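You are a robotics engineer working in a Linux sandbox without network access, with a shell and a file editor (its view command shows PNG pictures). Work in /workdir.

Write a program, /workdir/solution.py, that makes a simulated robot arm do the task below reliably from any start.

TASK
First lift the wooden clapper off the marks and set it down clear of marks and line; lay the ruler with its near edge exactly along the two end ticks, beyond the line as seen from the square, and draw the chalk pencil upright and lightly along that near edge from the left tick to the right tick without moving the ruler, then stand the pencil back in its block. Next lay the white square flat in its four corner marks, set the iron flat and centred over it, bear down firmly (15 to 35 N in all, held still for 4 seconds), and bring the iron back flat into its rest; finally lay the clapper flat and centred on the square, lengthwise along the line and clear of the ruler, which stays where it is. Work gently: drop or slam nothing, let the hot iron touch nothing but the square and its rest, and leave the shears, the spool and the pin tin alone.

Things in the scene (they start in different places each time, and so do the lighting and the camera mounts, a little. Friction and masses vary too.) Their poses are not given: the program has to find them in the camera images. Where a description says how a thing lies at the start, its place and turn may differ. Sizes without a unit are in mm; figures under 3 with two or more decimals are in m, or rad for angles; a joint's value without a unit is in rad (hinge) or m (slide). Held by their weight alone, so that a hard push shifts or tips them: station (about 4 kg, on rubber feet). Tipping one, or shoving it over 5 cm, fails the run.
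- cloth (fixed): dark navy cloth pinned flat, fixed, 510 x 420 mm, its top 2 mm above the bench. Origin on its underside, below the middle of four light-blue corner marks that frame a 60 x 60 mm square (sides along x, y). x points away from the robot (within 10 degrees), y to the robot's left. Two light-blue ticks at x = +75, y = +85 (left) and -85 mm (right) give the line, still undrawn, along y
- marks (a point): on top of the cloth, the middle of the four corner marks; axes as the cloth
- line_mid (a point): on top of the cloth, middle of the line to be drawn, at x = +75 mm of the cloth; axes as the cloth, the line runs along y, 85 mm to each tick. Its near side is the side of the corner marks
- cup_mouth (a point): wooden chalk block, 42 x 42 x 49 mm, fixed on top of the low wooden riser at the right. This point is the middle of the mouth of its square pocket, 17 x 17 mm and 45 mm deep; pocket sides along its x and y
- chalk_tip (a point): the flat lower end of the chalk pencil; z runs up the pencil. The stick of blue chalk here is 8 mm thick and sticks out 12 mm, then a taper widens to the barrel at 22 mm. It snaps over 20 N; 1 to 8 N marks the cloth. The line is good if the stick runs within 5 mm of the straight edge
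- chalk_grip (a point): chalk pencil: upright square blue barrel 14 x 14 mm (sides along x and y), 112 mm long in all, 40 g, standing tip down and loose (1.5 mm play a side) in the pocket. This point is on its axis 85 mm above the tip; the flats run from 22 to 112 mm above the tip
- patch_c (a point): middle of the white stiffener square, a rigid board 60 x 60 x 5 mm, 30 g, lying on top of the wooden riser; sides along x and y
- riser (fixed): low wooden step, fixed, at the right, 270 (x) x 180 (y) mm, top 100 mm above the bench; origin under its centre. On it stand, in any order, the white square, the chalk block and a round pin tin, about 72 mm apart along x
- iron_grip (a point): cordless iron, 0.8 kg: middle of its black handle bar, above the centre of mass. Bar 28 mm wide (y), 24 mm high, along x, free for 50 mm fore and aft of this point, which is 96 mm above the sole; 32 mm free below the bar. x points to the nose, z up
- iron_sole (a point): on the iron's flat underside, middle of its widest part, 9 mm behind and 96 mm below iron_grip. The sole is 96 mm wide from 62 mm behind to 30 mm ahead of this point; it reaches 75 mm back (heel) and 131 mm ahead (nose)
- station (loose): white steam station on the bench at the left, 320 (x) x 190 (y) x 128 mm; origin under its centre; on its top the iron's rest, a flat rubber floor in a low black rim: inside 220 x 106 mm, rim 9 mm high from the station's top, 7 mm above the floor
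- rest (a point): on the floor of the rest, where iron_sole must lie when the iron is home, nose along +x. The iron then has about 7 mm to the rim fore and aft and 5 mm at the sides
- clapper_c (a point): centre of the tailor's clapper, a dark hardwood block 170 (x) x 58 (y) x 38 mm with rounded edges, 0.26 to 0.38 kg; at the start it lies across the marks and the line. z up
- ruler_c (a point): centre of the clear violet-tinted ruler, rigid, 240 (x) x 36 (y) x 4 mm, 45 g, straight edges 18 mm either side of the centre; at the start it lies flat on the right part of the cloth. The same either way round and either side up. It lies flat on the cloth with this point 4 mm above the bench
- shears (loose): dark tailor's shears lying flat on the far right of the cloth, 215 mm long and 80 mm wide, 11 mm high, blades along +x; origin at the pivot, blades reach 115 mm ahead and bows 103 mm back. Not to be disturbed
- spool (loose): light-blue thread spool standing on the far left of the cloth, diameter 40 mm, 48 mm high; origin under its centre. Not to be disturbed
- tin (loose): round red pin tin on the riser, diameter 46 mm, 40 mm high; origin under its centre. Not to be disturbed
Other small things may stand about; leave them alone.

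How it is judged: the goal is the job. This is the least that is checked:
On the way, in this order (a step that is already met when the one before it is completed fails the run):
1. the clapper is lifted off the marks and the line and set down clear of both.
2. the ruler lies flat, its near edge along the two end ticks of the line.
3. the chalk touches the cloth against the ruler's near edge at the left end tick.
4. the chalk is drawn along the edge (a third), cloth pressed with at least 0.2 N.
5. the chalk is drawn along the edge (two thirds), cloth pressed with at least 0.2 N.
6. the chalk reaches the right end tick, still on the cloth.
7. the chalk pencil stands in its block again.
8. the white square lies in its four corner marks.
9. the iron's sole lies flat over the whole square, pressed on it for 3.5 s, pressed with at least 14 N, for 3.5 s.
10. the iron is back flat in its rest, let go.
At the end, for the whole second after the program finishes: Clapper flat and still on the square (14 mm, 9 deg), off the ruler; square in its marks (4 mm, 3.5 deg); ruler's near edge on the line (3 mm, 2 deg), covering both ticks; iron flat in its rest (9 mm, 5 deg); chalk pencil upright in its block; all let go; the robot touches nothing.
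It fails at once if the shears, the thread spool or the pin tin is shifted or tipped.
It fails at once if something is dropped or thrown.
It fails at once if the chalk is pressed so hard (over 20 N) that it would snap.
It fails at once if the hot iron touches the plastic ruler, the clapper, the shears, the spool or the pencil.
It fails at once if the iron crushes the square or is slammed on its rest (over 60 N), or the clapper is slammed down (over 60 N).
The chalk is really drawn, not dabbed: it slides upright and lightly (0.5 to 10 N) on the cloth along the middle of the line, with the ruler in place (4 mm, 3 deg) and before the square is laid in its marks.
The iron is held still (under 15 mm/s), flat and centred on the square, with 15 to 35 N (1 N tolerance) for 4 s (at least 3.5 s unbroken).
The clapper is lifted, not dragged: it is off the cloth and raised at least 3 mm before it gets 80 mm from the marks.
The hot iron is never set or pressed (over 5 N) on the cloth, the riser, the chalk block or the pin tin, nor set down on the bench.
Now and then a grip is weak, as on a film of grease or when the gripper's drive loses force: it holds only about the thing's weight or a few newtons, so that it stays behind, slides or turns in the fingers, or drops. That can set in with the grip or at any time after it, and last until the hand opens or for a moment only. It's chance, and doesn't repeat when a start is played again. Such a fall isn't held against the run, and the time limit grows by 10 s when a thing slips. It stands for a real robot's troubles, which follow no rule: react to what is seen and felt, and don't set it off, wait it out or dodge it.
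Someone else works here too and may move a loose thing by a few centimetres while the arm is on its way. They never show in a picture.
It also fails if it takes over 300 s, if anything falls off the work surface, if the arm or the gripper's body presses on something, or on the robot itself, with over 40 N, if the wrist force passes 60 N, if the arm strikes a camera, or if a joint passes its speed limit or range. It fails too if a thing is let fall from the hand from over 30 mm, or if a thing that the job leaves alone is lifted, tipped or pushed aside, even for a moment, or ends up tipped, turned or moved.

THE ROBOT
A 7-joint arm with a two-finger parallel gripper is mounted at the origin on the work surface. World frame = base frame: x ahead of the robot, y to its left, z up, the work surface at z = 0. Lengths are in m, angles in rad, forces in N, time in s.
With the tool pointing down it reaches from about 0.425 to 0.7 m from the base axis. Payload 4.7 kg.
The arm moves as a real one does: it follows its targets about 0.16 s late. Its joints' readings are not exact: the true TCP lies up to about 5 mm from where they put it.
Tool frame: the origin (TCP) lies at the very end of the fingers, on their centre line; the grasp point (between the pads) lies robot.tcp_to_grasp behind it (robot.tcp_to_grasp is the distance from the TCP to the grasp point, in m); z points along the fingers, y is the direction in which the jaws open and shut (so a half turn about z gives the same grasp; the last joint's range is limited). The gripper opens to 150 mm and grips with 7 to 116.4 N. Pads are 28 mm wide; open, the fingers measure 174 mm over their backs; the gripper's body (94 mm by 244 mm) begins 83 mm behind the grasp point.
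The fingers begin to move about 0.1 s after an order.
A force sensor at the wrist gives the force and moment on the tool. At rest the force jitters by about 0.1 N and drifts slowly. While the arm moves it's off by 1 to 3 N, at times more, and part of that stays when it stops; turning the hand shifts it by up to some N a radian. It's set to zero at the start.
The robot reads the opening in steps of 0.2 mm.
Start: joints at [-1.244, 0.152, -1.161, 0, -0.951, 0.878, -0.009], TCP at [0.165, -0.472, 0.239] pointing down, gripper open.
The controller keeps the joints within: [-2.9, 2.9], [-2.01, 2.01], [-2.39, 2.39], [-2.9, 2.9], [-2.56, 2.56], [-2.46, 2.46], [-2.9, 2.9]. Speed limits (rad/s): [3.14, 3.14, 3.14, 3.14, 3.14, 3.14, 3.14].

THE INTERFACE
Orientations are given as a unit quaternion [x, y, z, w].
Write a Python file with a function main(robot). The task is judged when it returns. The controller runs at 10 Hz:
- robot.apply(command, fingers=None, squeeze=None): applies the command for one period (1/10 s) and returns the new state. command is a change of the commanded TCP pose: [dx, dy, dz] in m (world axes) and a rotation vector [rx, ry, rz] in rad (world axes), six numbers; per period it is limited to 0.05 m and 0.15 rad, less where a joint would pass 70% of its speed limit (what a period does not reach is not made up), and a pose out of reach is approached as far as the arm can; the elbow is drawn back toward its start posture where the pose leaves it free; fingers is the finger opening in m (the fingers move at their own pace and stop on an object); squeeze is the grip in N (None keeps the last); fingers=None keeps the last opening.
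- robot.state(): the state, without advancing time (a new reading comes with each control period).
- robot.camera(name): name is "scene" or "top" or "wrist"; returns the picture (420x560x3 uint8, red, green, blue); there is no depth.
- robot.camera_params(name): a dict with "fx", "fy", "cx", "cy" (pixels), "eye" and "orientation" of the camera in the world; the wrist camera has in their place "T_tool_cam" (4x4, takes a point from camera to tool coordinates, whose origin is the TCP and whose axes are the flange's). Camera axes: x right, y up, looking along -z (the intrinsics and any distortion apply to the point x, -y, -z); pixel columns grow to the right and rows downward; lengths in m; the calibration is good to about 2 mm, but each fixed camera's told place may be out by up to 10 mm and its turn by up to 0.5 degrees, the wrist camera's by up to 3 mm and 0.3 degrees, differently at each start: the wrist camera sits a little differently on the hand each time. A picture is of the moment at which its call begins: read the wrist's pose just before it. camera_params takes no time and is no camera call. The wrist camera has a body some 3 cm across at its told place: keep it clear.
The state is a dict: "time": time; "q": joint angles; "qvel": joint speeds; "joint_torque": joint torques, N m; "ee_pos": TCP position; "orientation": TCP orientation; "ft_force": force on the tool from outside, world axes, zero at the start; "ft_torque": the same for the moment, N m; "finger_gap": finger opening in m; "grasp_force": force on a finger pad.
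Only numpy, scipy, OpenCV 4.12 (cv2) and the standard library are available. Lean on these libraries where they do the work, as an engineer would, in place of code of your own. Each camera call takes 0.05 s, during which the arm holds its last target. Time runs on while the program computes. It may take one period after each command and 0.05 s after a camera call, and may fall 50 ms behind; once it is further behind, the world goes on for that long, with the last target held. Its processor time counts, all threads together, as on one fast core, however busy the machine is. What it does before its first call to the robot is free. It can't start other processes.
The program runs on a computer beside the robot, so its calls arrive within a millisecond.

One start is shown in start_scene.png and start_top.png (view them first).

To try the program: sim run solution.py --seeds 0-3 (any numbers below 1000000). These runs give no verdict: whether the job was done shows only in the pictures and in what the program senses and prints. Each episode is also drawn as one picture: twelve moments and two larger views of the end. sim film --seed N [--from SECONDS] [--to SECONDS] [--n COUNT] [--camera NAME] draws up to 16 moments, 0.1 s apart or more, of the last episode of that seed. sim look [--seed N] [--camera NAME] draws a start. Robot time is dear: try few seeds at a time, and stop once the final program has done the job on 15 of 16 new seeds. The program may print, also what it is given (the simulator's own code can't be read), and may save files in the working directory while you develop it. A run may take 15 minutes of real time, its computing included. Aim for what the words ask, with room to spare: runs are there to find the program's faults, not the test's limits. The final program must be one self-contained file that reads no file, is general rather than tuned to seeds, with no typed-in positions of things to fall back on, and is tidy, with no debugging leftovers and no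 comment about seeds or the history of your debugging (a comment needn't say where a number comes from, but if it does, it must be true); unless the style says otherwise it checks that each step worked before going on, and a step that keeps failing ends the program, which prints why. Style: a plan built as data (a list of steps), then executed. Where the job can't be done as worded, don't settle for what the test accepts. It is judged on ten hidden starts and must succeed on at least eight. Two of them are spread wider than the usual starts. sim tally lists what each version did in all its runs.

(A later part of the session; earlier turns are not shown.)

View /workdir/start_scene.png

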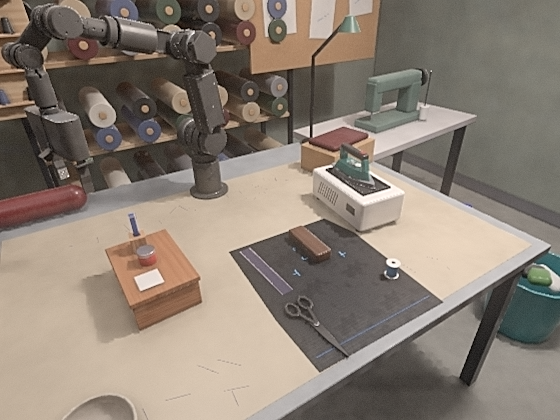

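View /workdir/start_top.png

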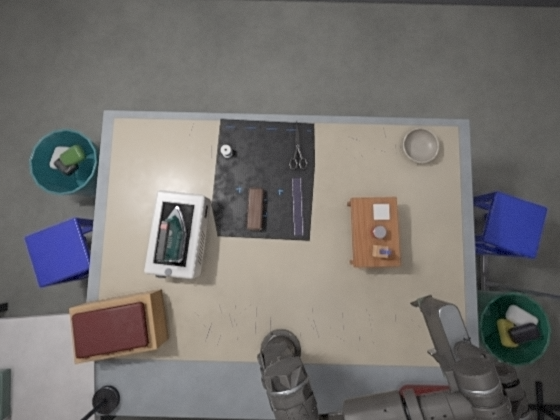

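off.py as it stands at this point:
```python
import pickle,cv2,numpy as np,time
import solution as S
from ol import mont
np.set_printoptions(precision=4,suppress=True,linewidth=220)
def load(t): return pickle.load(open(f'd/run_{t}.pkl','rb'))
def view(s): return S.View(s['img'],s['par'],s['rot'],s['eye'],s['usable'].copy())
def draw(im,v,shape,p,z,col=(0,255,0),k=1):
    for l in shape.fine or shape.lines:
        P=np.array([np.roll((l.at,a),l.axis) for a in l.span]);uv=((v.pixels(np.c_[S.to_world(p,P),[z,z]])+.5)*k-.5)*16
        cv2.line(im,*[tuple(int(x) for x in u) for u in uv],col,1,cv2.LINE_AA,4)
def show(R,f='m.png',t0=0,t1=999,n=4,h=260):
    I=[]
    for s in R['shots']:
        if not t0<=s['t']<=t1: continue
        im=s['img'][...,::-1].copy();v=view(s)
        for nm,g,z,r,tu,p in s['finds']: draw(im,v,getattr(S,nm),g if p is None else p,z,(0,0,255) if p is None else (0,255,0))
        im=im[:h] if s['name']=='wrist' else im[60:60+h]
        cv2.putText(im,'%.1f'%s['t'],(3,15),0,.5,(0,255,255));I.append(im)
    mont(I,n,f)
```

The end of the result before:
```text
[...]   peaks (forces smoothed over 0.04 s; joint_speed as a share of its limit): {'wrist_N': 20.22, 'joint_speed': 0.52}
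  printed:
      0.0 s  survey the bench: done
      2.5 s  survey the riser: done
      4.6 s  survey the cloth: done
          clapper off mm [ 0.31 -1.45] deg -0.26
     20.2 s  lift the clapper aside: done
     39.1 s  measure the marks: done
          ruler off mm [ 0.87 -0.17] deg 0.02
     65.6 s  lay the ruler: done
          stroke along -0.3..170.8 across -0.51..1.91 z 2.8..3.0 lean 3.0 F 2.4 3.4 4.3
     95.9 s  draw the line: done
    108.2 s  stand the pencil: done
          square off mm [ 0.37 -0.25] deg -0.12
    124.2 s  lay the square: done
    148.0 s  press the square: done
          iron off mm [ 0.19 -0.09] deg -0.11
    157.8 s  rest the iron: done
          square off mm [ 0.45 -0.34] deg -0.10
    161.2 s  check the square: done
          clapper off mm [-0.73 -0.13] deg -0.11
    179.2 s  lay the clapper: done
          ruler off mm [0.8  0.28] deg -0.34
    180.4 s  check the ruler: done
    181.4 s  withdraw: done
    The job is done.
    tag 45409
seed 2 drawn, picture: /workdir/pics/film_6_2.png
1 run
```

```bash
cd /workdir; cat > lg.py <<'E'
from off import *
import sys
np.set_printoptions(precision=1)
R=load(sys.argv[1]);L=R['log'];a,b=map(float,sys.argv[2:4]);k=int(sys.argv[4]) if len(sys.argv)>4 else 1
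for l,n in list(zip(L,L[1:]))[::k]:
    if a<l['time']<b: print('%.1f'%l['time'],l['tgt']*1e3,((n['tcp']-l['tgt'])*1e3),'y%.2f'%l['yaw'],'F',l['ft_force']-[0,0,l['zero']],'g%.1f %.0f'%(l['finger_gap']*1e3,l['grasp_force']),l['joint_torque'][:6] if len(sys.argv)>5 else '')
E
python3 -c "
from off import *
np.set_printoptions(precision=2)
R=load(45409);show(R,t0=44);T,F=R['ev'][0]
for t,f in list(zip(T,F))[40::3]: print(t,'%.1f'%f)"; python3 lg.py 45409 78 96 3 t
```

View /workdir/m.png

View /workdir/pics/film_6_2.png

```text
[-4.51  0.41 26.42  4.26] 0.0
[-4.43  0.48 25.44  4.3 ] -0.1
[-4.41  0.37 23.53  4.34] 0.1
[-4.31 -0.14 20.58  4.29] -0.0
[-4.12 -1.21 15.85  4.09] -0.2
[-4.27 -0.4  12.83  4.17] 0.2
[-4.26 -0.5  10.66  4.1 ] 0.2
[-3.66 -1.12  8.65  3.92] 0.1
[-2.93 -1.82  6.65  3.72] 0.1
[-2.73 -0.72  7.56  3.68] 0.1
[-2.37 -0.33  7.15  3.59] -0.0
[-1.93 -0.3   6.33  3.46] 0.2
[-1.49 -0.34  5.44  3.32] 0.1
[-1.1  -0.03  4.6   3.22] -0.0
[-0.65 -0.08  3.69  3.09] 0.1
[-0.29 -0.02  3.02  2.97] 1.2
[0.54 0.49 2.88 2.89] 2.8
[3.94 0.99 2.88 2.74] 2.5
[9.5  1.41 2.88 2.53] 2.7
[15.39  1.75  2.89  2.31] 2.8
[21.34  1.69  2.89  2.05] 2.7
[27.31  1.17  2.87  1.75] 2.9
[33.29  0.79  2.85  1.47] 3.4
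[39.27  0.53  2.84  1.22] 3.2
[45.27  0.45  2.83  0.99] 3.5
[51.28  0.46  2.82  0.79] 3.4
[57.3   0.48  2.82  0.6 ] 3.8
[63.32  0.48  2.82  0.41] 3.6
[69.35  0.46  2.82  0.22] 3.5
[75.37  0.46  2.82  0.05] 3.7
[81.39  0.47  2.82  0.11] 3.7
[87.42  0.45  2.82  0.27] 3.7
[93.45  0.44  2.82  0.43] 3.5
[99.47  0.44  2.82  0.57] 4.0
[105.5    0.44   2.82   0.7 ] 3.4
[111.53   0.43   2.82   0.83] 3.6
[117.55   0.43   2.82   0.95] 3.5
[123.58   0.41   2.82   1.06] 3.7
[129.6    0.37   2.81   1.17] 3.8
[135.63   0.3    2.81   1.27] 3.8
[141.64   0.19   2.8    1.37] 3.6
[147.66   0.07   2.81   1.46] 4.0
[153.68  -0.09   2.81   1.55] 3.6
[159.68  -0.27   2.8    1.63] 3.8
[165.12  -0.42   2.8    1.71] 3.7
[168.28  -0.48   2.8    1.79] 3.9
[169.92  -0.48   2.8    1.89] 3.9
[170.8   -0.5    2.82   1.9 ] 3.8
[170.92  -0.49   3.01   1.85] 1.0
[170.98  -3.91  10.78   2.1 ] -0.3
[171.39  -0.83  20.62   1.1 ] 2.1
78.2 [585.  -40.7 230.5] [-25.1 -51.    0.8] y-1.68 F [ 0.2 -0.9 -0.2] g13.7 40 [  3.9 -23.5  35.4   1.8   5.3   1.2]
78.5 [616.9  26.5 230.5] [-15.9 -25.8   0.6] y-1.69 F [ 1.2  1.9 -0.9] g13.7 40 [  1.  -27.5  35.2   1.    5.2   1.4]
78.8 [624.1  41.6 226. ] [-3.3  0.3  4.6] y-1.69 F [ 0.3  0.4 -0.1] g13.7 40 [  2.3 -29.9  34.1  -1.    5.3   1.3]
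79.1 [624.1  41.6 175.8] [ 1.   1.8 30.3] y-1.69 F [ 0.5 -1.4 -1.6] g13.7 40 [  1.7 -48.2  15.9  -3.1   5.6  -1.1]
79.4 [624.1  41.6 115.9] [ 1.7  1.9 30.7] y-1.69 F [ 0.5 -0.9 -0.6] g13.7 40 [  1.6 -37.1  16.   -3.1   5.2  -1.1]
79.7 [624.1  41.6  96.7] [1.  1.3 9.1] y-1.69 F [-0.3 -0.7 -0.9] g13.7 40 [  0.6 -47.3  15.3  -3.4   5.1  -1.2]
80.0 [624.1  41.6  89.3] [-4.6  0.7 -1.1] y-1.69 F [-1.  -1.1 -0.8] g13.7 40 [ -0.2 -55.3  16.6  -3.3   5.5  -1.6]
80.3 [624.1  41.6  89.3] [-1.1  0.9 -0.5] y-1.69 F [-0.3 -1.1 -0.4] g13.7 40 [ -2.5 -55.5  15.7  -3.9   5.   -1.5]
80.6 [624.1  41.6  89.3] [-0.1  0.5  0.3] y-1.69 F [ 0.1 -1.  -0.5] g13.7 40 [ -4.8 -55.6  15.7  -3.3   4.   -1.5]
80.9 [624.1  41.6  89.3] [ 0.3 -0.2  0.4] y-1.69 F [-0.  -0.8 -0.5] g13.7 40 [ -3.9 -55.5  16.1  -3.    2.2  -1.5]
81.2 [624.1  41.6  86.3] [ 0.3 -0.3  2.4] y-1.69 F [-0.3 -0.9 -0.1] g13.7 40 [ -3.9 -49.8  15.9  -2.6   1.1  -1.6]
81.5 [624.1  41.6  83.3] [ 0.2 -0.3  3.5] y-1.69 F [-0.2 -0.6  0.1] g13.7 40 [ -3.7 -37.   15.7  -2.2   1.5  -1.5]
81.8 [624.1  41.6  80.3] [-0.3 -0.3  3.5] y-1.69 F [-0.1 -0.9 -0. ] g13.7 40 [ -3.5 -27.9  15.6  -1.8   3.2  -1.5]
82.1 [624.1  41.6  77.3] [-1.2 -0.4  1.8] y-1.69 F [-0.4 -0.7 -0.2] g13.7 40 [ -3.3 -28.2  15.7  -1.4   5.2  -1.5]
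82.4 [624.1  41.6  74.3] [-0.4 -0.3  1.8] y-1.69 F [-0.1 -0.9  0.2] g13.7 40 [ -3.1 -28.1  15.6  -1.    5.1  -1.5]
82.7 [624.2  41.2  73.4] [-0.5  0.1  0.5] y-1.69 F [-0.  -0.7  0.2] g13.7 40 [ -4.  -28.1  17.4  -0.6   5.1  -1.4]
83.0 [624.3  40.8  72.6] [-1.1  0.1 -0.6] y-1.69 F [-0.1 -0.8  0.1] g13.7 40 [ -3.8 -28.2  24.7  -0.3   5.1  -0.4]
83.3 [624.4  40.3  71.7] [-1.8 -0.1 -1.7] y-1.69 F [ 0.2 -0.7  0.1] g13.7 40 [ -3.9 -28.3  36.9   0.1   5.1   1. ]
83.6 [624.5  39.9  70.8] [-0.8 -0.   0.1] y-1.69 F [-0.2 -0.6  0.1] g13.7 40 [ -4.  -28.3  35.6   0.4   5.1   0.9]
83.9 [624.5  39.4  69.9] [-0.4  0.   0.6] y-1.69 F [-0.2 -0.6 -0. ] g13.7 40 [ -4.  -28.4  35.6   0.7   5.2   0.9]
84.2 [624.6  39.   69. ] [-0.4  0.   0.7] y-1.69 F [-0.3 -0.6  0.2] g13.7 40 [ -3.9 -28.5  35.6   0.9   5.3   0.9]
84.5 [624.7  38.6  68.1] [-0.4  0.   0.7] y-1.69 F [-0.1 -0.8  0.1] g13.7 40 [ -3.9 -28.6  35.6   1.2   5.6   0.9]
84.8 [624.8  38.1  67.2] [-0.1  0.   0.8] y-1.69 F [-0.2 -0.8 -0. ] g13.7 40 [ -3.9 -28.7  35.6   1.5   4.8   0.9]
85.1 [624.9  37.7  66.3] [-0.2  0.1  0.8] y-1.69 F [ 0.1 -0.7  0.1] g13.7 40 [ -3.9 -28.8  35.6   1.7   4.6   0.9]
85.4 [625.   37.3  65.4] [-0.1  0.1  1. ] y-1.69 F [-0.2 -0.3  1.2] g13.7 40 [ -4.1 -28.2  35.    1.9   4.4   0.9]
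85.7 [624.9  35.1  65.3] [0.5 1.5 1. ] y-1.69 F [-0.3  0.2  2.8] g13.7 40 [ -4.6 -27.5  34.1   1.9   4.1   0.9]
86.0 [624.4  30.2  65.2] [1.3 2.9 1.1] y-1.69 F [-0.2 -0.1  2.5] g13.7 40 [ -4.6 -27.6  34.1   1.9   3.2   1. ]
86.3 [623.6  24.3  65.1] [2.  3.2 1.2] y-1.69 F [-0.   0.2  2.7] g13.7 40 [ -4.5 -27.7  34.1   1.9   2.    1. ]
86.6 [622.7  18.5  65. ] [2.8 3.2 1.3] y-1.69 F [ 0.1 -0.1  2.8] g13.7 40 [ -4.5 -27.8  34.1   1.8   0.6   1. ]
86.9 [621.7  12.6  64.9] [3.3 3.2 1.4] y-1.69 F [0.2 0.1 2.7] g13.7 40 [ -4.4 -27.8  34.    1.8   0.2   1.1]
87.2 [620.8   6.8  64.8] [3.3 3.3 1.5] y-1.69 F [-0.2  0.3  2.9] g13.7 40 [ -4.5 -27.7  33.8   1.8   0.1   1.1]
87.5 [620.    0.9  64.8] [3.3 3.3 1.5] y-1.69 F [0.  0.3 3.4] g13.7 40 [ -4.6 -27.7  33.7   1.7   0.1   1.1]
87.8 [619.3  -5.1  64.7] [3.3 3.3 1.6] y-1.69 F [-0.   0.2  3.2] g13.7 40 [ -4.6 -27.7  33.6   1.7   0.1   1.1]
88.1 [618.8 -11.   64.7] [3.2 3.3 1.6] y-1.69 F [0.2 0.2 3.5] g13.7 40 [ -4.6 -27.6  33.5   1.7   0.1   1.1]
88.4 [618.3 -17.   64.7] [3.3 3.3 1.6] y-1.69 F [ 0.2 -0.3  3.4] g13.7 40 [ -4.6 -27.7  33.5   1.6   0.1   1.1]
88.7 [617.8 -22.9  64.7] [3.3 3.3 1.6] y-1.69 F [0.2 0.5 3.8] g13.7 40 [ -4.7 -27.7  33.4   1.6   0.    1.1]
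89.0 [617.3 -28.9  64.7] [3.3 3.3 1.6] y-1.69 F [-0.1  0.1  3.6] g13.7 40 [ -4.6 -27.8  33.4   1.6   0.1   1.1]
89.3 [616.8 -34.9  64.7] [3.3 3.3 1.6] y-1.69 F [-0.1  0.4  3.5] g13.7 40 [ -4.6 -27.9  33.4   1.6   0.    1.2]
89.6 [616.3 -40.8  64.7] [3.3 3.3 1.6] y-1.69 F [-0.   0.3  3.7] g13.7 40 [ -4.6 -27.9  33.4   1.6   0.    1.2]
89.9 [615.7 -46.8  64.7] [3.3 3.2 1.5] y-1.69 F [0.3 0.1 3.7] g13.7 40 [ -4.7 -28.   33.4   1.5   0.    1.2]
90.2 [615.2 -52.8  64.8] [3.3 3.2 1.5] y-1.69 F [0.1 0.2 3.7] g13.7 40 [ -4.6 -28.1  33.4   1.5   0.    1.2]
90.5 [614.6 -58.8  64.8] [3.2 3.2 1.5] y-1.69 F [0.4 0.4 3.5] g13.7 40 [ -4.6 -28.1  33.4   1.5   0.    1.2]
90.8 [614.  -64.8  64.8] [3.3 3.2 1.5] y-1.69 F [0.1 0.1 4. ] g13.7 40 [ -4.7 -28.2  33.4   1.5   0.    1.2]
91.1 [613.5 -70.7  64.8] [3.2 3.2 1.5] y-1.69 F [0.3 0.2 3.4] g13.7 40 [ -4.7 -28.3  33.4   1.5   0.    1.2]
91.4 [612.9 -76.7  64.8] [3.2 3.1 1.5] y-1.69 F [-0.   0.3  3.6] g13.7 40 [ -4.7 -28.3  33.4   1.5   0.    1.2]
91.7 [612.3 -82.7  64.8] [3.2 3.1 1.5] y-1.69 F [-0.2  0.   3.5] g13.7 40 [ -4.7 -28.4  33.4   1.5   0.    1.2]
92.0 [611.7 -88.7  64.8] [3.2 3.1 1.5] y-1.69 F [-0.1  0.2  3.7] g13.7 40 [ -4.7 -28.5  33.4   1.5   0.1   1.2]
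92.3 [611.1 -94.7  64.8] [3.2 3.1 1.5] y-1.69 F [0.1 0.2 3.8] g13.7 40 [ -4.7 -28.5  33.4   1.4   0.1   1.2]
92.6 [ 610.5 -100.7   64.8] [3.1 3.1 1.5] y-1.69 F [0.2 0.4 3.8] g13.7 40 [ -4.7 -28.6  33.3   1.4   0.3   1.2]
92.9 [ 609.8 -106.7   64.8] [3.  3.1 1.4] y-1.69 F [0.2 0.4 3.6] g13.7 40 [ -4.7 -28.6  33.3   1.4   0.5   1.2]
93.2 [ 609.2 -112.7   64.8] [2.9 3.1 1.4] y-1.69 F [-0.1  0.3  4. ] g13.7 40 [ -4.7 -28.7  33.3   1.4   0.7   1.2]
93.5 [ 608.6 -118.7   64.8] [2.8 3.1 1.4] y-1.69 F [-0.   0.4  3.6] g13.7 40 [ -4.7 -28.7  33.3   1.4   1.    1.2]
93.8 [ 608.  -124.7   64.9] [2.6 3.1 1.4] y-1.69 F [0.4 0.1 3.8] g13.7 40 [ -4.7 -28.8  33.3   1.4   1.3   1.2]
94.1 [ 607.6 -129.    64.9] [2.2 2.  1.4] y-1.69 F [0.1 0.2 3.7] g13.7 40 [ -4.5 -28.8  33.3   1.4   1.7   1.2]
94.4 [ 607.6 -131.2   64.9] [1.8 1.  1.3] y-1.69 F [0.3 0.2 3.9] g13.7 40 [ -4.6 -28.9  33.3   1.4   2.    1.2]
94.7 [ 607.8 -132.5   65. ] [1.6 0.7 1.3] y-1.69 F [0.1 0.5 3.9] g13.7 40 [ -4.6 -29.   33.3   1.4   2.3   1.2]
95.0 [ 605.2 -132.2   69.2] [ 4.  -0.5 -2.9] y-1.69 F [0.1 0.3 3.8] g13.7 40 [ -4.7 -55.   27.1   1.4  -0.5   1.3]
95.3 [ 605.2 -132.2   73.4] [ 4.  -0.6 -6.9] y-1.69 F [-0.3 -0.4  1. ] g13.7 40 [ -4.8 -59.8  34.9   1.4   0.2   1.2]
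95.6 [ 605.2 -132.2   78.1] [ 0.9 -0.3 -3.9] y-1.69 F [-0.  -0.8 -0.3] g13.7 40 [ -3.8 -59.1  35.1   0.9   0.2   1.3]
95.9 [ 605.2 -132.2   80. ] [ 2.8 -0.8  4.1] y-1.69 F [ 0.3 -1.5  2.1] g13.7 40 [ -3.7 -56.3  13.    0.6   1.   -0.8]
```

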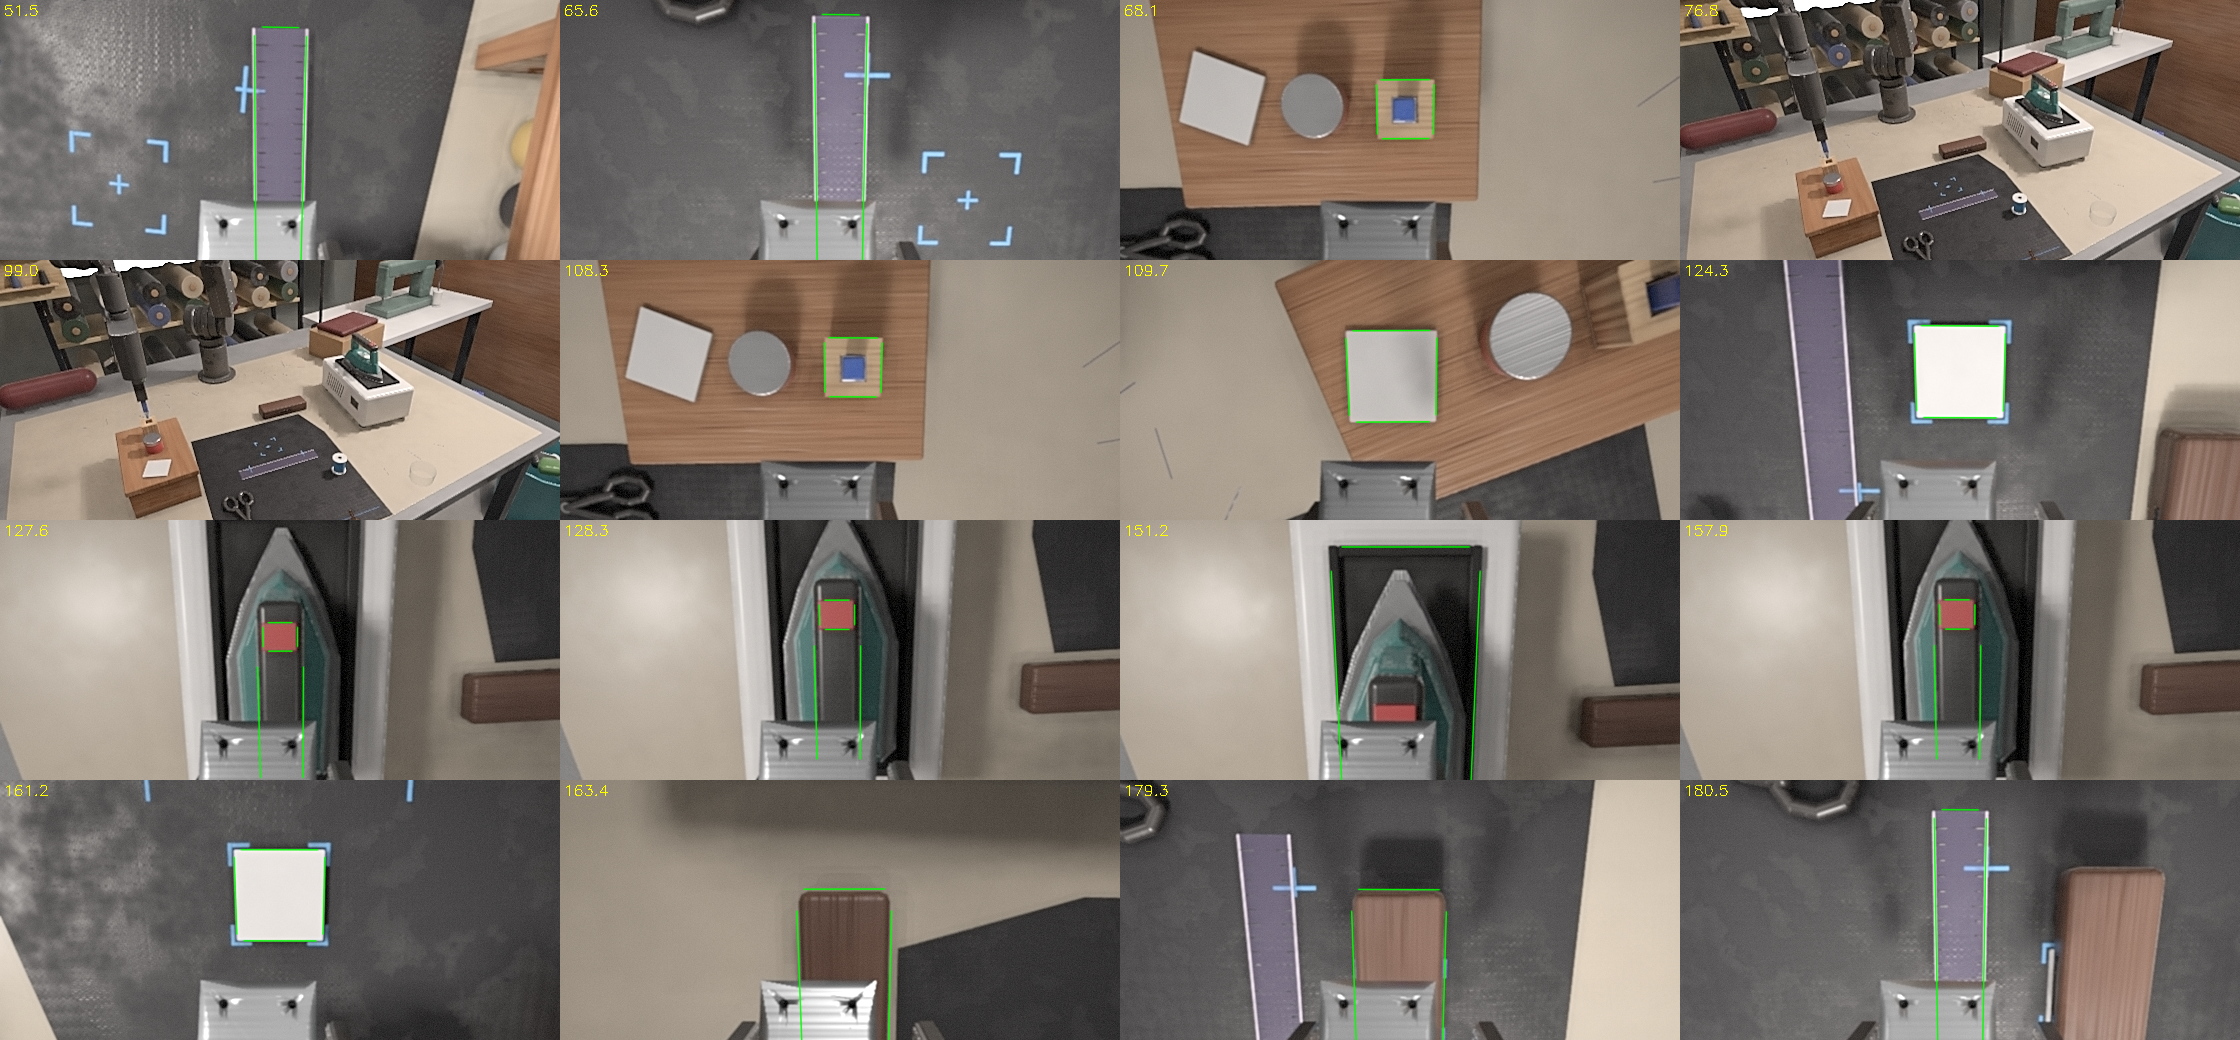

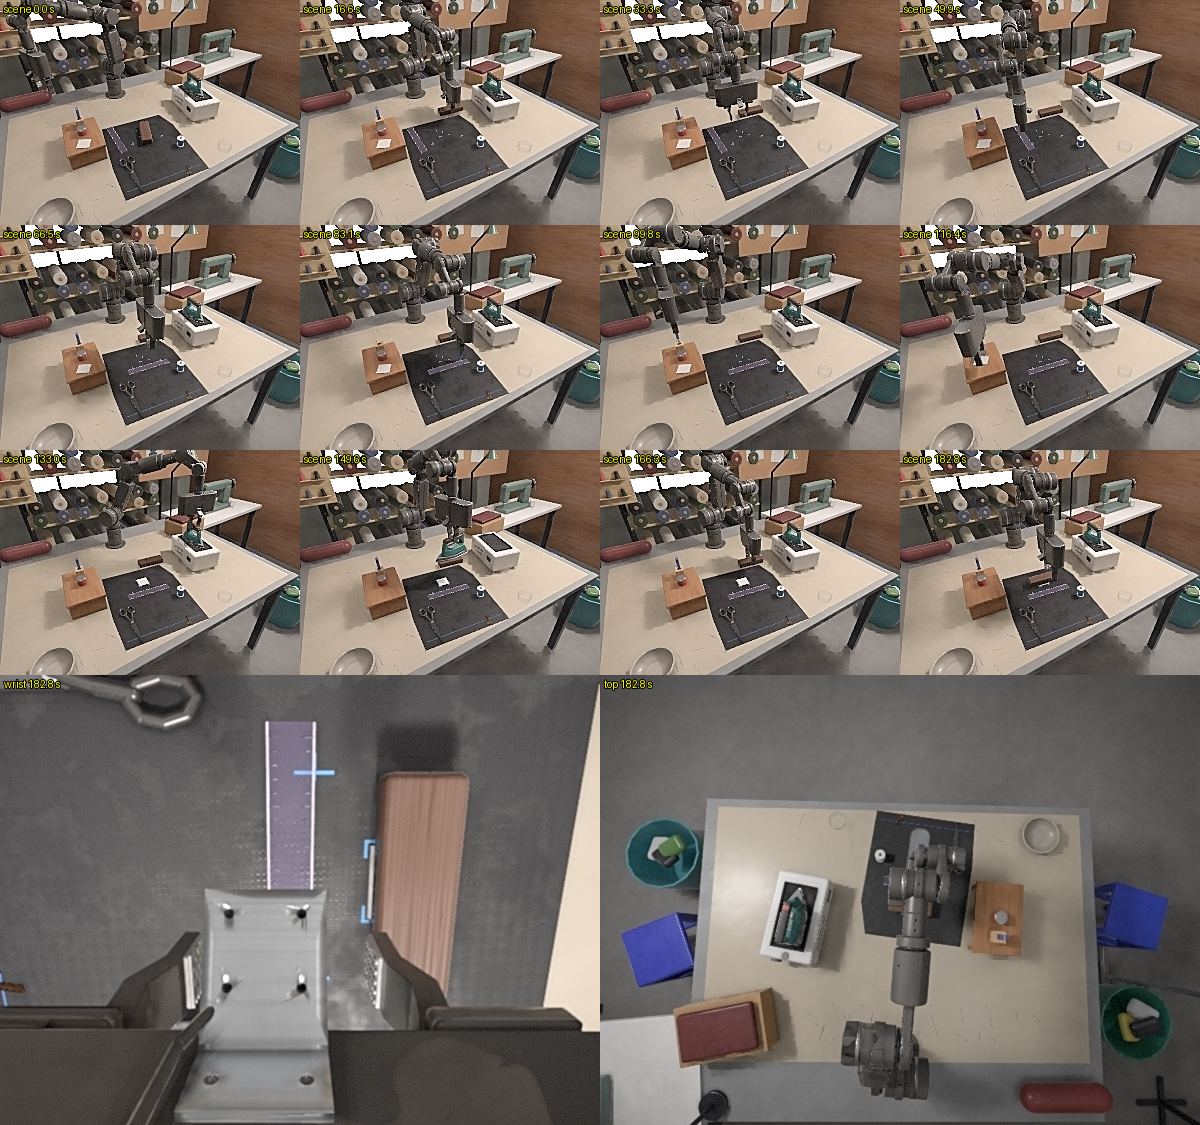

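```bash
cd /workdir; python3 -c "
from off import *
np.set_printoptions(precision=2)
R=load(45409);L=[l for l in R['log'] if 82<l['time']<95.1]
for a,b in zip(L[::5],L[5::5]): print('%.1f'%a['time'],(b['q']-a['q'])*2e3)
I=[]
for s in R['shots']:
  if s['name']=='scene':
    v=view(s);b=R['poses']['block'];z=.149+.0635+.012
    ah,dn=np.r_[S.turn2(b[2])[:,0],0]*.001,np.array([0,0,-.001]);c=np.r_[b[:2],z]-90*ah-50*dn
    im=v.warp(s['img'],c,dn,ah,(160,181))[...,::-1];f=v.warp(v.feature(S.BLUE),c,dn,ah,(160,181))
    I+=[cv2.resize(x,None,fx=3,fy=3) for x in (im,cv2.cvtColor(np.clip(128+f*128,0,255).astype('u1'),8))];print(f[70:120:5,80:110:2])
mont(I,4,'m.png')
"; python3 lg.py 45409 68 77 3;python3 lg.py 45409 99 107 3; python3 lg.py 45409 136 157 4
```

View /workdir/m.png

```text
82.1 [  0.     7.65 -11.81   0.01   7.9  -13.6   -0.03]
82.6 [-2.28 10.45  0.01 -0.01  0.33 -0.07 -2.52]
83.1 [-2.36 10.58 12.66 -0.01  0.01  8.08 -2.28]
83.6 [-2.24 10.91 10.82 -0.    0.01  6.34 -2.3 ]
84.1 [-2.32 10.73  8.16  0.01  0.67  5.69 -2.28]
84.6 [-2.3  10.75  8.28  0.    0.83  5.29 -2.3 ]
85.1 [-2.5   9.8   9.93  0.21  0.11  6.33 -3.02]
85.6 [-18.13   9.51  13.27   0.03   0.15  12.24 -18.31]
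86.1 [-30.83   9.9   14.01  -0.02   0.    16.72 -30.64]
86.6 [-31.16   9.82  14.57   0.01  -3.92  17.07 -31.16]
87.1 [-31.37   9.6   14.2    0.05  -4.54  16.21 -31.5 ]
87.6 [-31.79   9.39  13.64   0.03  -3.32  14.52 -31.88]
88.1 [-32.08   9.29  13.26   0.01  -2.42  13.2  -32.11]
88.6 [-32.18   9.24  13.16   0.    -2.1   12.8  -32.19]
89.1 [-32.29   9.2   13.02   0.01  -1.73  12.37 -32.27]
89.6 [-32.32   9.16  12.86  -0.02  -1.35  11.84 -32.36]
90.1 [-32.38   9.14  12.76   0.01  -0.99  11.39 -32.38]
90.6 [-32.42   9.07  12.63  -0.01  -0.62  10.89 -32.41]
91.1 [-32.43   9.06  12.51   0.03  -0.27  10.42 -32.44]
91.6 [-32.4    8.99  12.42  -0.01  -0.02   9.91 -32.42]
92.1 [-32.38   8.94  12.31  -0.01   0.     9.44 -32.41]
92.6 [-32.35   8.87  12.27   0.01  -0.     9.   -32.36]
93.1 [-32.29   8.81  12.23   0.01   0.01   8.54 -32.29]
93.6 [-30.37   8.74  12.09  -0.02  -0.01   7.92 -30.19]
94.1 [-13.98   8.82  12.28   0.08  -0.01   8.69 -14.08]
94.6 [-4.33  2.59  3.88 -0.03 -2.3   0.14 -4.42]
[[ 0.05  0.14  0.19  0.2   0.16  0.1  -0.01 -0.08 -0.12 -0.16 -0.19 -0.2  -0.2  -0.21 -0.21]
 [ 0.07  0.18  0.23  0.23  0.19  0.11  0.01 -0.07 -0.12 -0.16 -0.18 -0.2  -0.21 -0.21 -0.21]
 [ 0.09  0.19  0.25  0.25  0.21  0.12  0.01 -0.07 -0.12 -0.16 -0.18 -0.2  -0.2  -0.21 -0.21]
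 [ 0.09  0.21  0.26  0.26  0.22  0.14  0.02 -0.06 -0.12 -0.16 -0.18 -0.2  -0.2  -0.2  -0.21]
 [ 0.06  0.15  0.22  0.23  0.17  0.08 -0.01 -0.08 -0.13 -0.16 -0.19 -0.2  -0.2  -0.2  -0.2 ]
 [-0.02  0.03  0.08  0.09  0.05 -0.01 -0.07 -0.11 -0.14 -0.17 -0.19 -0.2  -0.2  -0.2  -0.2 ]
 [-0.09 -0.06 -0.04 -0.04 -0.06 -0.08 -0.11 -0.13 -0.16 -0.18 -0.19 -0.2  -0.2  -0.2  -0.2 ]
 [-0.1  -0.08 -0.07 -0.08 -0.09 -0.11 -0.13 -0.16 -0.18 -0.2  -0.21 -0.22 -0.22 -0.21 -0.21]
 [-0.13 -0.11 -0.12 -0.13 -0.14 -0.14 -0.16 -0.19 -0.23 -0.24 -0.24 -0.23 -0.23 -0.22 -0.22]
 [-0.19 -0.19 -0.21 -0.24 -0.21 -0.2  -0.21 -0.24 -0.27 -0.28 -0.28 -0.28 -0.26 -0.25 -0.24]]
[[ 0.03  0.12  0.17  0.18  0.15  0.08 -0.02 -0.08 -0.12 -0.16 -0.18 -0.2  -0.21 -0.21 -0.21]
 [ 0.06  0.16  0.21  0.22  0.18  0.1   0.01 -0.07 -0.12 -0.16 -0.18 -0.2  -0.2  -0.21 -0.21]
 [ 0.08  0.17  0.24  0.24  0.19  0.11  0.   -0.07 -0.12 -0.16 -0.18 -0.2  -0.2  -0.21 -0.21]
 [ 0.09  0.2   0.25  0.25  0.2   0.13  0.01 -0.06 -0.12 -0.16 -0.18 -0.19 -0.2  -0.2  -0.2 ]
 [ 0.06  0.16  0.23  0.23  0.17  0.08 -0.01 -0.08 -0.13 -0.16 -0.18 -0.19 -0.2  -0.2  -0.2 ]
 [-0.02  0.04  0.08  0.08  0.04 -0.01 -0.07 -0.11 -0.14 -0.17 -0.19 -0.2  -0.2  -0.2  -0.2 ]
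 [-0.08 -0.05 -0.03 -0.03 -0.05 -0.08 -0.1  -0.13 -0.16 -0.18 -0.19 -0.2  -0.2  -0.2  -0.2 ]
 [-0.1  -0.08 -0.06 -0.06 -0.08 -0.1  -0.12 -0.15 -0.18 -0.2  -0.21 -0.22 -0.22 -0.21 -0.21]
 [-0.12 -0.1  -0.1  -0.11 -0.11 -0.12 -0.15 -0.19 -0.22 -0.24 -0.23 -0.23 -0.23 -0.22 -0.21]
 [-0.18 -0.18 -0.2  -0.22 -0.2  -0.19 -0.2  -0.23 -0.26 -0.28 -0.28 -0.27 -0.26 -0.25 -0.24]]
68.2 [ 449.  -273.8  239.7] [-1.2  4.1  0.7] y-1.66 F [ 0.1 -0.6  0.1] g34.1 0 
68.5 [ 441.8 -320.   236.4] [ 6.1 29.6  3.7] y-1.66 F [-0.4 -1.1 -0. ] g34.1 0 
68.8 [ 436.7 -352.9  234. ] [ 0.7 10.7  1. ] y-1.66 F [ 0.8 -0.3 -0.2] g34.1 0 
69.1 [ 436.7 -352.9  230. ] [ 0.8 -0.5  2.8] y-1.66 F [-1.6 -2.2  0.1] g34.1 0 
69.4 [ 436.7 -352.9  230. ] [2.4 0.4 2.9] y-1.66 F [-0.2 -0.6  0.4] g34.1 0 
69.7 [ 436.7 -352.9  230. ] [0.7 0.4 1. ] y-1.66 F [-0.4 -0.8  0.6] g34.1 0 
70.0 [ 436.7 -352.9  230. ] [ 0.1 -0.1  0.4] y-1.66 F [-0.2 -0.8  0.6] g34.1 0 
70.3 [ 436.7 -352.9  228.8] [ 0.  -0.1  1.4] y-1.66 F [-0.1 -0.8  0.2] g34.1 0 
70.6 [ 436.7 -352.9  223.4] [-1.2  0.9  2.4] y-1.66 F [ 0.2 -1.3 -0.1] g34.1 0 
70.9 [ 436.7 -352.9  218. ] [-0.4  0.3  1.9] y-1.66 F [-0.2 -1.   0.2] g34.1 0 
71.2 [ 436.7 -352.9  212.6] [-0.2  0.2  1.3] y-1.66 F [-0.1 -1.  -0. ] g34.1 0 
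71.5 [ 436.7 -352.9  203.8] [-0.3 -0.3  5.5] y-1.66 F [ 0.1 -0.5  0.2] g34.1 0 
71.8 [ 436.7 -352.9  186.8] [-0.4 -0.3  8.9] y-1.66 F [-0.1 -0.6  0.3] g34.1 0 
72.1 [ 436.7 -352.9  174.4] [-0.4 -0.3  6.2] y-1.66 F [ 0.2 -0.7  0.2] g34.1 0 
72.4 [ 436.7 -352.9  170.3] [-0.4 -0.3  2.6] y-1.66 F [ 0.1 -0.6  0.2] g34.1 0 
72.7 [ 436.7 -352.9  167.5] [-0.3 -0.3  2. ] y-1.66 F [-0.1 -0.7  0.1] g34.1 0 
73.0 [ 436.7 -352.9  167.5] [-0.3 -0.3  1.1] y-1.66 F [-0.2 -0.8  0.1] g34.1 0 
73.3 [ 436.7 -352.9  167.5] [-0.3 -0.3  1. ] y-1.66 F [-0.1 -0.7  0.1] g22.6 0 
73.6 [ 436.7 -352.9  167.5] [-0.3 -0.4  1. ] y-1.66 F [-0.1 -0.7  0.1] g13.7 40 
73.9 [ 436.7 -352.9  167.5] [-0.2 -0.4  1. ] y-1.66 F [-0.1 -0.6  3.3] g13.7 40 
74.2 [ 436.7 -352.9  170.3] [-0.2 -0.4 -1.8] y-1.66 F [-0.2 -0.6  3.6] g13.7 40 
74.5 [ 436.7 -352.9  174.5] [-0.3 -0.4 -6. ] y-1.66 F [ 0.  -0.9  2.5] g13.7 40 
74.8 [ 436.7 -352.9  179.9] [-0.8  0.1 -5.2] y-1.66 F [ 0.  -0.5 -1. ] g13.7 40 
75.1 [ 436.7 -352.9  187.8] [-0.5 -0.2 -5.2] y-1.66 F [-0.2 -0.7 -1. ] g13.7 40 
75.4 [ 436.7 -352.9  207. ] [ -0.4  -0.2 -10.6] y-1.66 F [-0.2 -0.7 -1.3] g13.7 40 
75.7 [ 436.7 -352.9  223.1] [-0.3 -0.4 -6.4] y-1.66 F [-0.2 -0.8 -0.6] g13.7 40 
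76.0 [ 436.7 -352.9  230.5] [-0.5 -0.2 -3.5] y-1.66 F [ 0.1 -0.8 -0.6] g13.7 40 
76.3 [ 436.7 -352.9  224.5] [-0.3 -0.3  4.7] y-1.66 F [-0.2 -0.5 -0.2] g13.7 40 
76.6 [ 436.7 -352.9  224.5] [-0.1 -0.   1.5] y-1.66 F [-0.3 -1.  -0.1] g13.7 40 
77.0 [ 436.7 -352.9  230.5] [-0.5  0.4 -5.6] y-1.66 F [ 0.1 -0.8 -0.5] g13.7 40 
99.2 [ 436.7 -352.9  224.5] [-0.4  0.   0.2] y-1.66 F [-0.1 -0.9  0.1] g13.7 40 
99.5 [ 436.7 -352.9  224.5] [-0.2 -0.1  0.2] y-1.66 F [-0.1 -0.8  0.1] g13.7 40 
99.8 [ 436.7 -352.9  222.4] [-0.4  0.1  1.1] y-1.66 F [-0.1 -1.  -0.1] g13.7 40 
100.1 [ 436.7 -352.9  220.3] [-0.2 -0.1  1.5] y-1.66 F [-0.1 -0.8  0.1] g13.7 40 
100.4 [ 436.7 -352.9  218.2] [-0.2 -0.   1.4] y-1.66 F [-0.1 -0.7 -0. ] g13.7 40 
100.7 [ 436.7 -352.9  216.1] [-0.2 -0.   1.4] y-1.66 F [ 0.  -0.9  0.1] g13.7 40 
101.0 [ 436.7 -352.9  214. ] [-0.2 -0.   1.3] y-1.66 F [-0.1 -0.7 -0. ] g13.7 40 
101.3 [ 436.7 -352.9  211.9] [-0.2 -0.   1.3] y-1.66 F [-0.2 -0.9 -0. ] g13.7 40 
101.6 [ 436.7 -352.9  209.8] [-0.2 -0.   1.3] y-1.66 F [ 0.1 -0.7 -0.1] g13.7 40 
101.9 [ 436.7 -352.9  207.1] [-0.2 -0.   2. ] y-1.66 F [-0.1 -0.8 -0.1] g13.7 40 
102.2 [ 436.7 -352.9  202.9] [-0.2 -0.   2.4] y-1.66 F [-0.1 -0.8  0.1] g13.7 40 
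102.5 [ 436.7 -352.9  198.7] [-0.2 -0.   2.4] y-1.66 F [ 0.1 -0.6 -0. ] g13.7 40 
102.8 [ 436.7 -352.9  194.5] [-0.2 -0.   2.4] y-1.66 F [-0.1 -0.8 -0.3] g13.7 40 
103.1 [ 436.7 -352.9  190.3] [-0.2 -0.   2.4] y-1.66 F [-0.1 -0.9  0.1] g13.7 40 
103.4 [ 436.7 -352.9  186.1] [-0.2 -0.   2.5] y-1.66 F [ 0.2 -0.9 -0.1] g13.7 40 
103.7 [ 436.7 -352.9  181.9] [-0.2 -0.   2.5] y-1.66 F [ 0.2 -0.8  0.2] g13.7 40 
104.0 [ 436.7 -352.9  177.7] [-0.2 -0.1  2.7] y-1.66 F [-0.  -0.9  0.1] g13.7 40 
104.3 [ 436.7 -352.9  173.5] [-0.2 -0.1  2.9] y-1.66 F [-0.2 -0.5 -0.1] g13.7 40 
104.6 [ 436.7 -352.9  171.3] [-0.2 -0.1  1.9] y-1.66 F [ 0.1 -0.6 -0.1] g13.7 40 
104.9 [ 436.7 -352.9  169.5] [-0.2 -0.1  2. ] y-1.66 F [-0.  -0.8 -0.1] g13.7 40 
105.2 [ 436.7 -352.9  167.7] [-0.1 -0.1  2.1] y-1.66 F [-0.2 -0.6 -0.2] g13.7 40 
105.5 [ 436.7 -352.9  165.9] [-0.1 -0.1  2.6] y-1.66 F [-0.5 -0.6  4.1] g13.7 40 
105.8 [ 436.7 -352.9  168.5] [-0.6  0.3 -1. ] y-1.66 F [ 0.2 -0.6 -0.4] g27.3 0 
106.1 [ 436.7 -352.9  169.9] [-0.6  0.2 -2.4] y-1.66 F [-0.2 -0.5  0.2] g40.0 0 
106.4 [ 436.7 -352.9  174.1] [-0.5  0.2 -3.4] y-1.66 F [ 0.1 -0.9  0.3] g40.0 0 
106.7 [ 436.7 -352.9  193.7] [ -0.5   0.2 -13.5] y-1.66 F [-0.1 -0.9 -0.3] g40.0 0 
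136.2 [544.6 -31.2 239.5] [-7.2 26.2  0.6] y-1.63 F [ 0.1 -2.5 -8.6] g27.5 100 
136.6 [547.3 -47.8 220.8] [-1.6 -0.8 17.3] y-1.69 F [-0.2  0.4 -8.6] g27.5 100 
137.0 [547.3 -47.8 138.2] [ 1.4 -0.7 35.3] y-1.69 F [ 0.2 -0.7 -7.4] g27.5 100 
137.4 [547.3 -47.8 119.5] [ 0.3 -0.6  3.4] y-1.69 F [-0.  -0.6 -8.6] g27.5 100 
137.8 [547.3 -47.8 119.5] [ 0.1 -0.6  0.8] y-1.69 F [ 0.1 -0.7 -7.9] g27.5 100 
138.2 [547.3 -47.8 119.5] [-0.1 -0.6  0.2] y-1.69 F [-0.1 -0.8 -8. ] g27.5 100 
138.6 [547.3 -47.8 115.3] [-0.3 -0.6  2.5] y-1.69 F [-0.3 -0.8 -0.1] g27.5 100 
139.0 [547.3 -47.8 109.3] [-0.5 -0.1  2.5] y-1.69 F [ 0.3 -0.7  0.1] g27.5 100 
139.4 [547.3 -47.8 103.3] [-0.3 -0.1  2.6] y-1.69 F [-0.2 -0.5  0. ] g27.5 100 
139.8 [547.3 -47.8  97.5] [-0.3 -0.1  2.4] y-1.69 F [ 0.1 -0.8 -0.3] g27.5 100 
140.2 [547.3 -47.8  94.7] [-0.2  0.3  1.4] y-1.69 F [ 0.  -0.9 -0.3] g27.5 100 
140.6 [547.3 -47.8  91.9] [-0.2  0.3  1.3] y-1.69 F [-0.1 -0.8 -0.1] g27.5 100 
141.0 [547.3 -47.8  89.1] [-0.2  0.3  2.3] y-1.69 F [-0.3 -0.6  5.8] g27.5 100 
141.4 [547.3 -47.8  90.5] [-0.2  0.3  0.9] y-1.69 F [-0.9 -0.5 13. ] g27.5 100 
141.8 [547.3 -47.8  88.5] [-0.2  0.3  2.9] y-1.69 F [-1.  -0.5 13. ] g27.5 100 
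142.2 [547.3 -47.8  87. ] [-0.1  0.3  4.4] y-1.69 F [-2.5 -0.4 20.4] g27.5 100 
142.6 [547.3 -47.8  86.5] [-0.1  0.3  4.8] y-1.69 F [-3.  -0.3 23.6] g27.5 100 
143.0 [547.3 -47.8  86.3] [-0.1  0.3  5. ] y-1.69 F [-3.3 -0.4 24.5] g27.5 100 
143.4 [547.3 -47.8  86.3] [-0.1  0.3  5.1] y-1.69 F [-3.3 -0.5 24.9] g27.5 100 
143.8 [547.3 -47.8  86.2] [-0.1  0.3  5.1] y-1.69 F [-3.3 -0.5 25. ] g27.5 100 
144.2 [547.3 -47.8  86.2] [-0.1  0.3  5.1] y-1.69 F [-3.3 -0.5 24.9] g27.5 100 
144.6 [547.3 -47.8  86.2] [-0.1  0.3  5.1] y-1.69 F [-3.2 -0.5 24.9] g27.5 100 
145.0 [547.3 -47.8  86.2] [-0.1  0.3  5.1] y-1.69 F [-3.3 -0.3 24.9] g27.5 100 
145.4 [547.3 -47.8  86.2] [-0.1  0.3  5.1] y-1.69 F [-3.3 -0.5 25. ] g27.5 100 
145.8 [547.3 -47.8  86.2] [-0.1  0.3  5.1] y-1.69 F [-3.4 -0.4 25. ] g27.5 100 
146.2 [547.3 -47.8  86.2] [-0.1  0.3  5.1] y-1.69 F [-3.2 -0.4 25.1] g27.5 100 
146.6 [547.3 -47.8  86.2] [-0.1  0.3  5.2] y-1.69 F [-3.4 -0.3 25. ] g27.5 100 
147.0 [547.3 -47.8  90.4] [-0.1  0.3  1. ] y-1.69 F [-3.3 -0.4 25. ] g27.5 100 
147.4 [547.3 -47.8  96. ] [-0.2  0.3 -4.6] y-1.69 F [-0.4 -0.4 17.2] g27.5 100 
147.8 [547.3 -47.8 101.6] [-2.6  0.5 -8.2] y-1.69 F [-0.  -0.9  0.1] g27.5 100 
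148.2 [547.3 -47.8 123.1] [  0.5   0.2 -14.6] y-1.69 F [ 0.5 -1.  -1.6] g27.5 100 
148.6 [547.3 -47.8 204.8] [  0.9   0.2 -32.1] y-1.69 F [-0.3 -0.6 -0. ] g27.5 100 
149.0 [546.6 -43.9 239.5] [ 1.7 -3.8 -1.1] y-1.68 F [ 0.2 -0.6  1.5] g27.5 100 
149.4 [532.6  35.  243.5] [  8.6 -38.8   1.2] y-1.41 F [-0.5 -2.1 -0.4] g27.5 100 
149.8 [508.2 171.9 250.4] [ 12.1 -55.6  -1.8] y-0.94 F [ 1.5  0.  -0.3] g27.5 100 
150.2 [483.9 308.7 257.3] [  5.1 -52.6  -1. ] y-0.47 F [ 1.8  0.6 -1.1] g27.5 100 
150.6 [469.9 387.6 261.3] [ -2.6 -18.9   0. ] y-0.20 F [ 0.5  2.1 -0.4] g27.5 100 
151.0 [469.2 391.5 261.5] [-2.2  0.4  0.4] y-0.18 F [ 0.3  0.6 -0. ] g27.5 100 
151.5 [476.7 388.1 245.3] [-5.3  2.3 14.7] y-0.18 F [-0.3  0.8  2.2] g27.5 100 
151.9 [478.1 387.4 242.3] [ 1.2 -2.1  0.8] y-0.18 F [ 0.3  0.7 -0.2] g27.5 100 
152.3 [478.1 387.4 242.3] [ 0.8 -1.5 -0.2] y-0.18 F [ 0.1  0.6 -0.3] g27.5 100 
152.7 [478.1 387.4 242.3] [-0.1 -0.1 -0.4] y-0.18 F [ 0.1  0.7 -0. ] g27.5 100 
153.1 [478.1 387.4 238.1] [-0.6 -0.4  1. ] y-0.18 F [ 0.   0.8 -0. ] g27.5 100 
153.5 [478.1 387.4 232.1] [-0.1 -0.1  2.3] y-0.18 F [0.4 0.9 0.1] g27.5 100 
153.9 [478.1 387.4 226.1] [-0.2 -0.2  2.6] y-0.18 F [ 0.1  0.7 -0.2] g27.5 100 
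154.3 [478.1 387.4 220.3] [-0.3 -0.2  2.4] y-0.18 F [ 0.3  0.7 -0.2] g27.5 100 
154.7 [478.1 387.4 217.5] [-0.1 -0.   1.5] y-0.18 F [-0.   0.7  0. ] g27.5 100 
155.1 [478.1 387.4 214.7] [-0.   0.   1.4] y-0.18 F [0.1 0.8 0. ] g27.5 100 
155.5 [478.1 387.4 211.9] [0.  0.  2.9] y-0.18 F [0.2 0.9 7.1] g27.5 100 
155.9 [478.1 387.4 214.8] [ 0.4  0.4 -0. ] y-0.18 F [0.3 0.7 8. ] g52.4 0 
156.3 [478.1 387.4 219. ] [-0.5 -0.4 -1.2] y-0.18 F [0.6 1.1 7.7] g54.1 0 
156.7 [478.1 387.4 251. ] [  0.1   0.1 -10.1] y-0.18 F [0.3 1.1 7.8] g54.1 0
```

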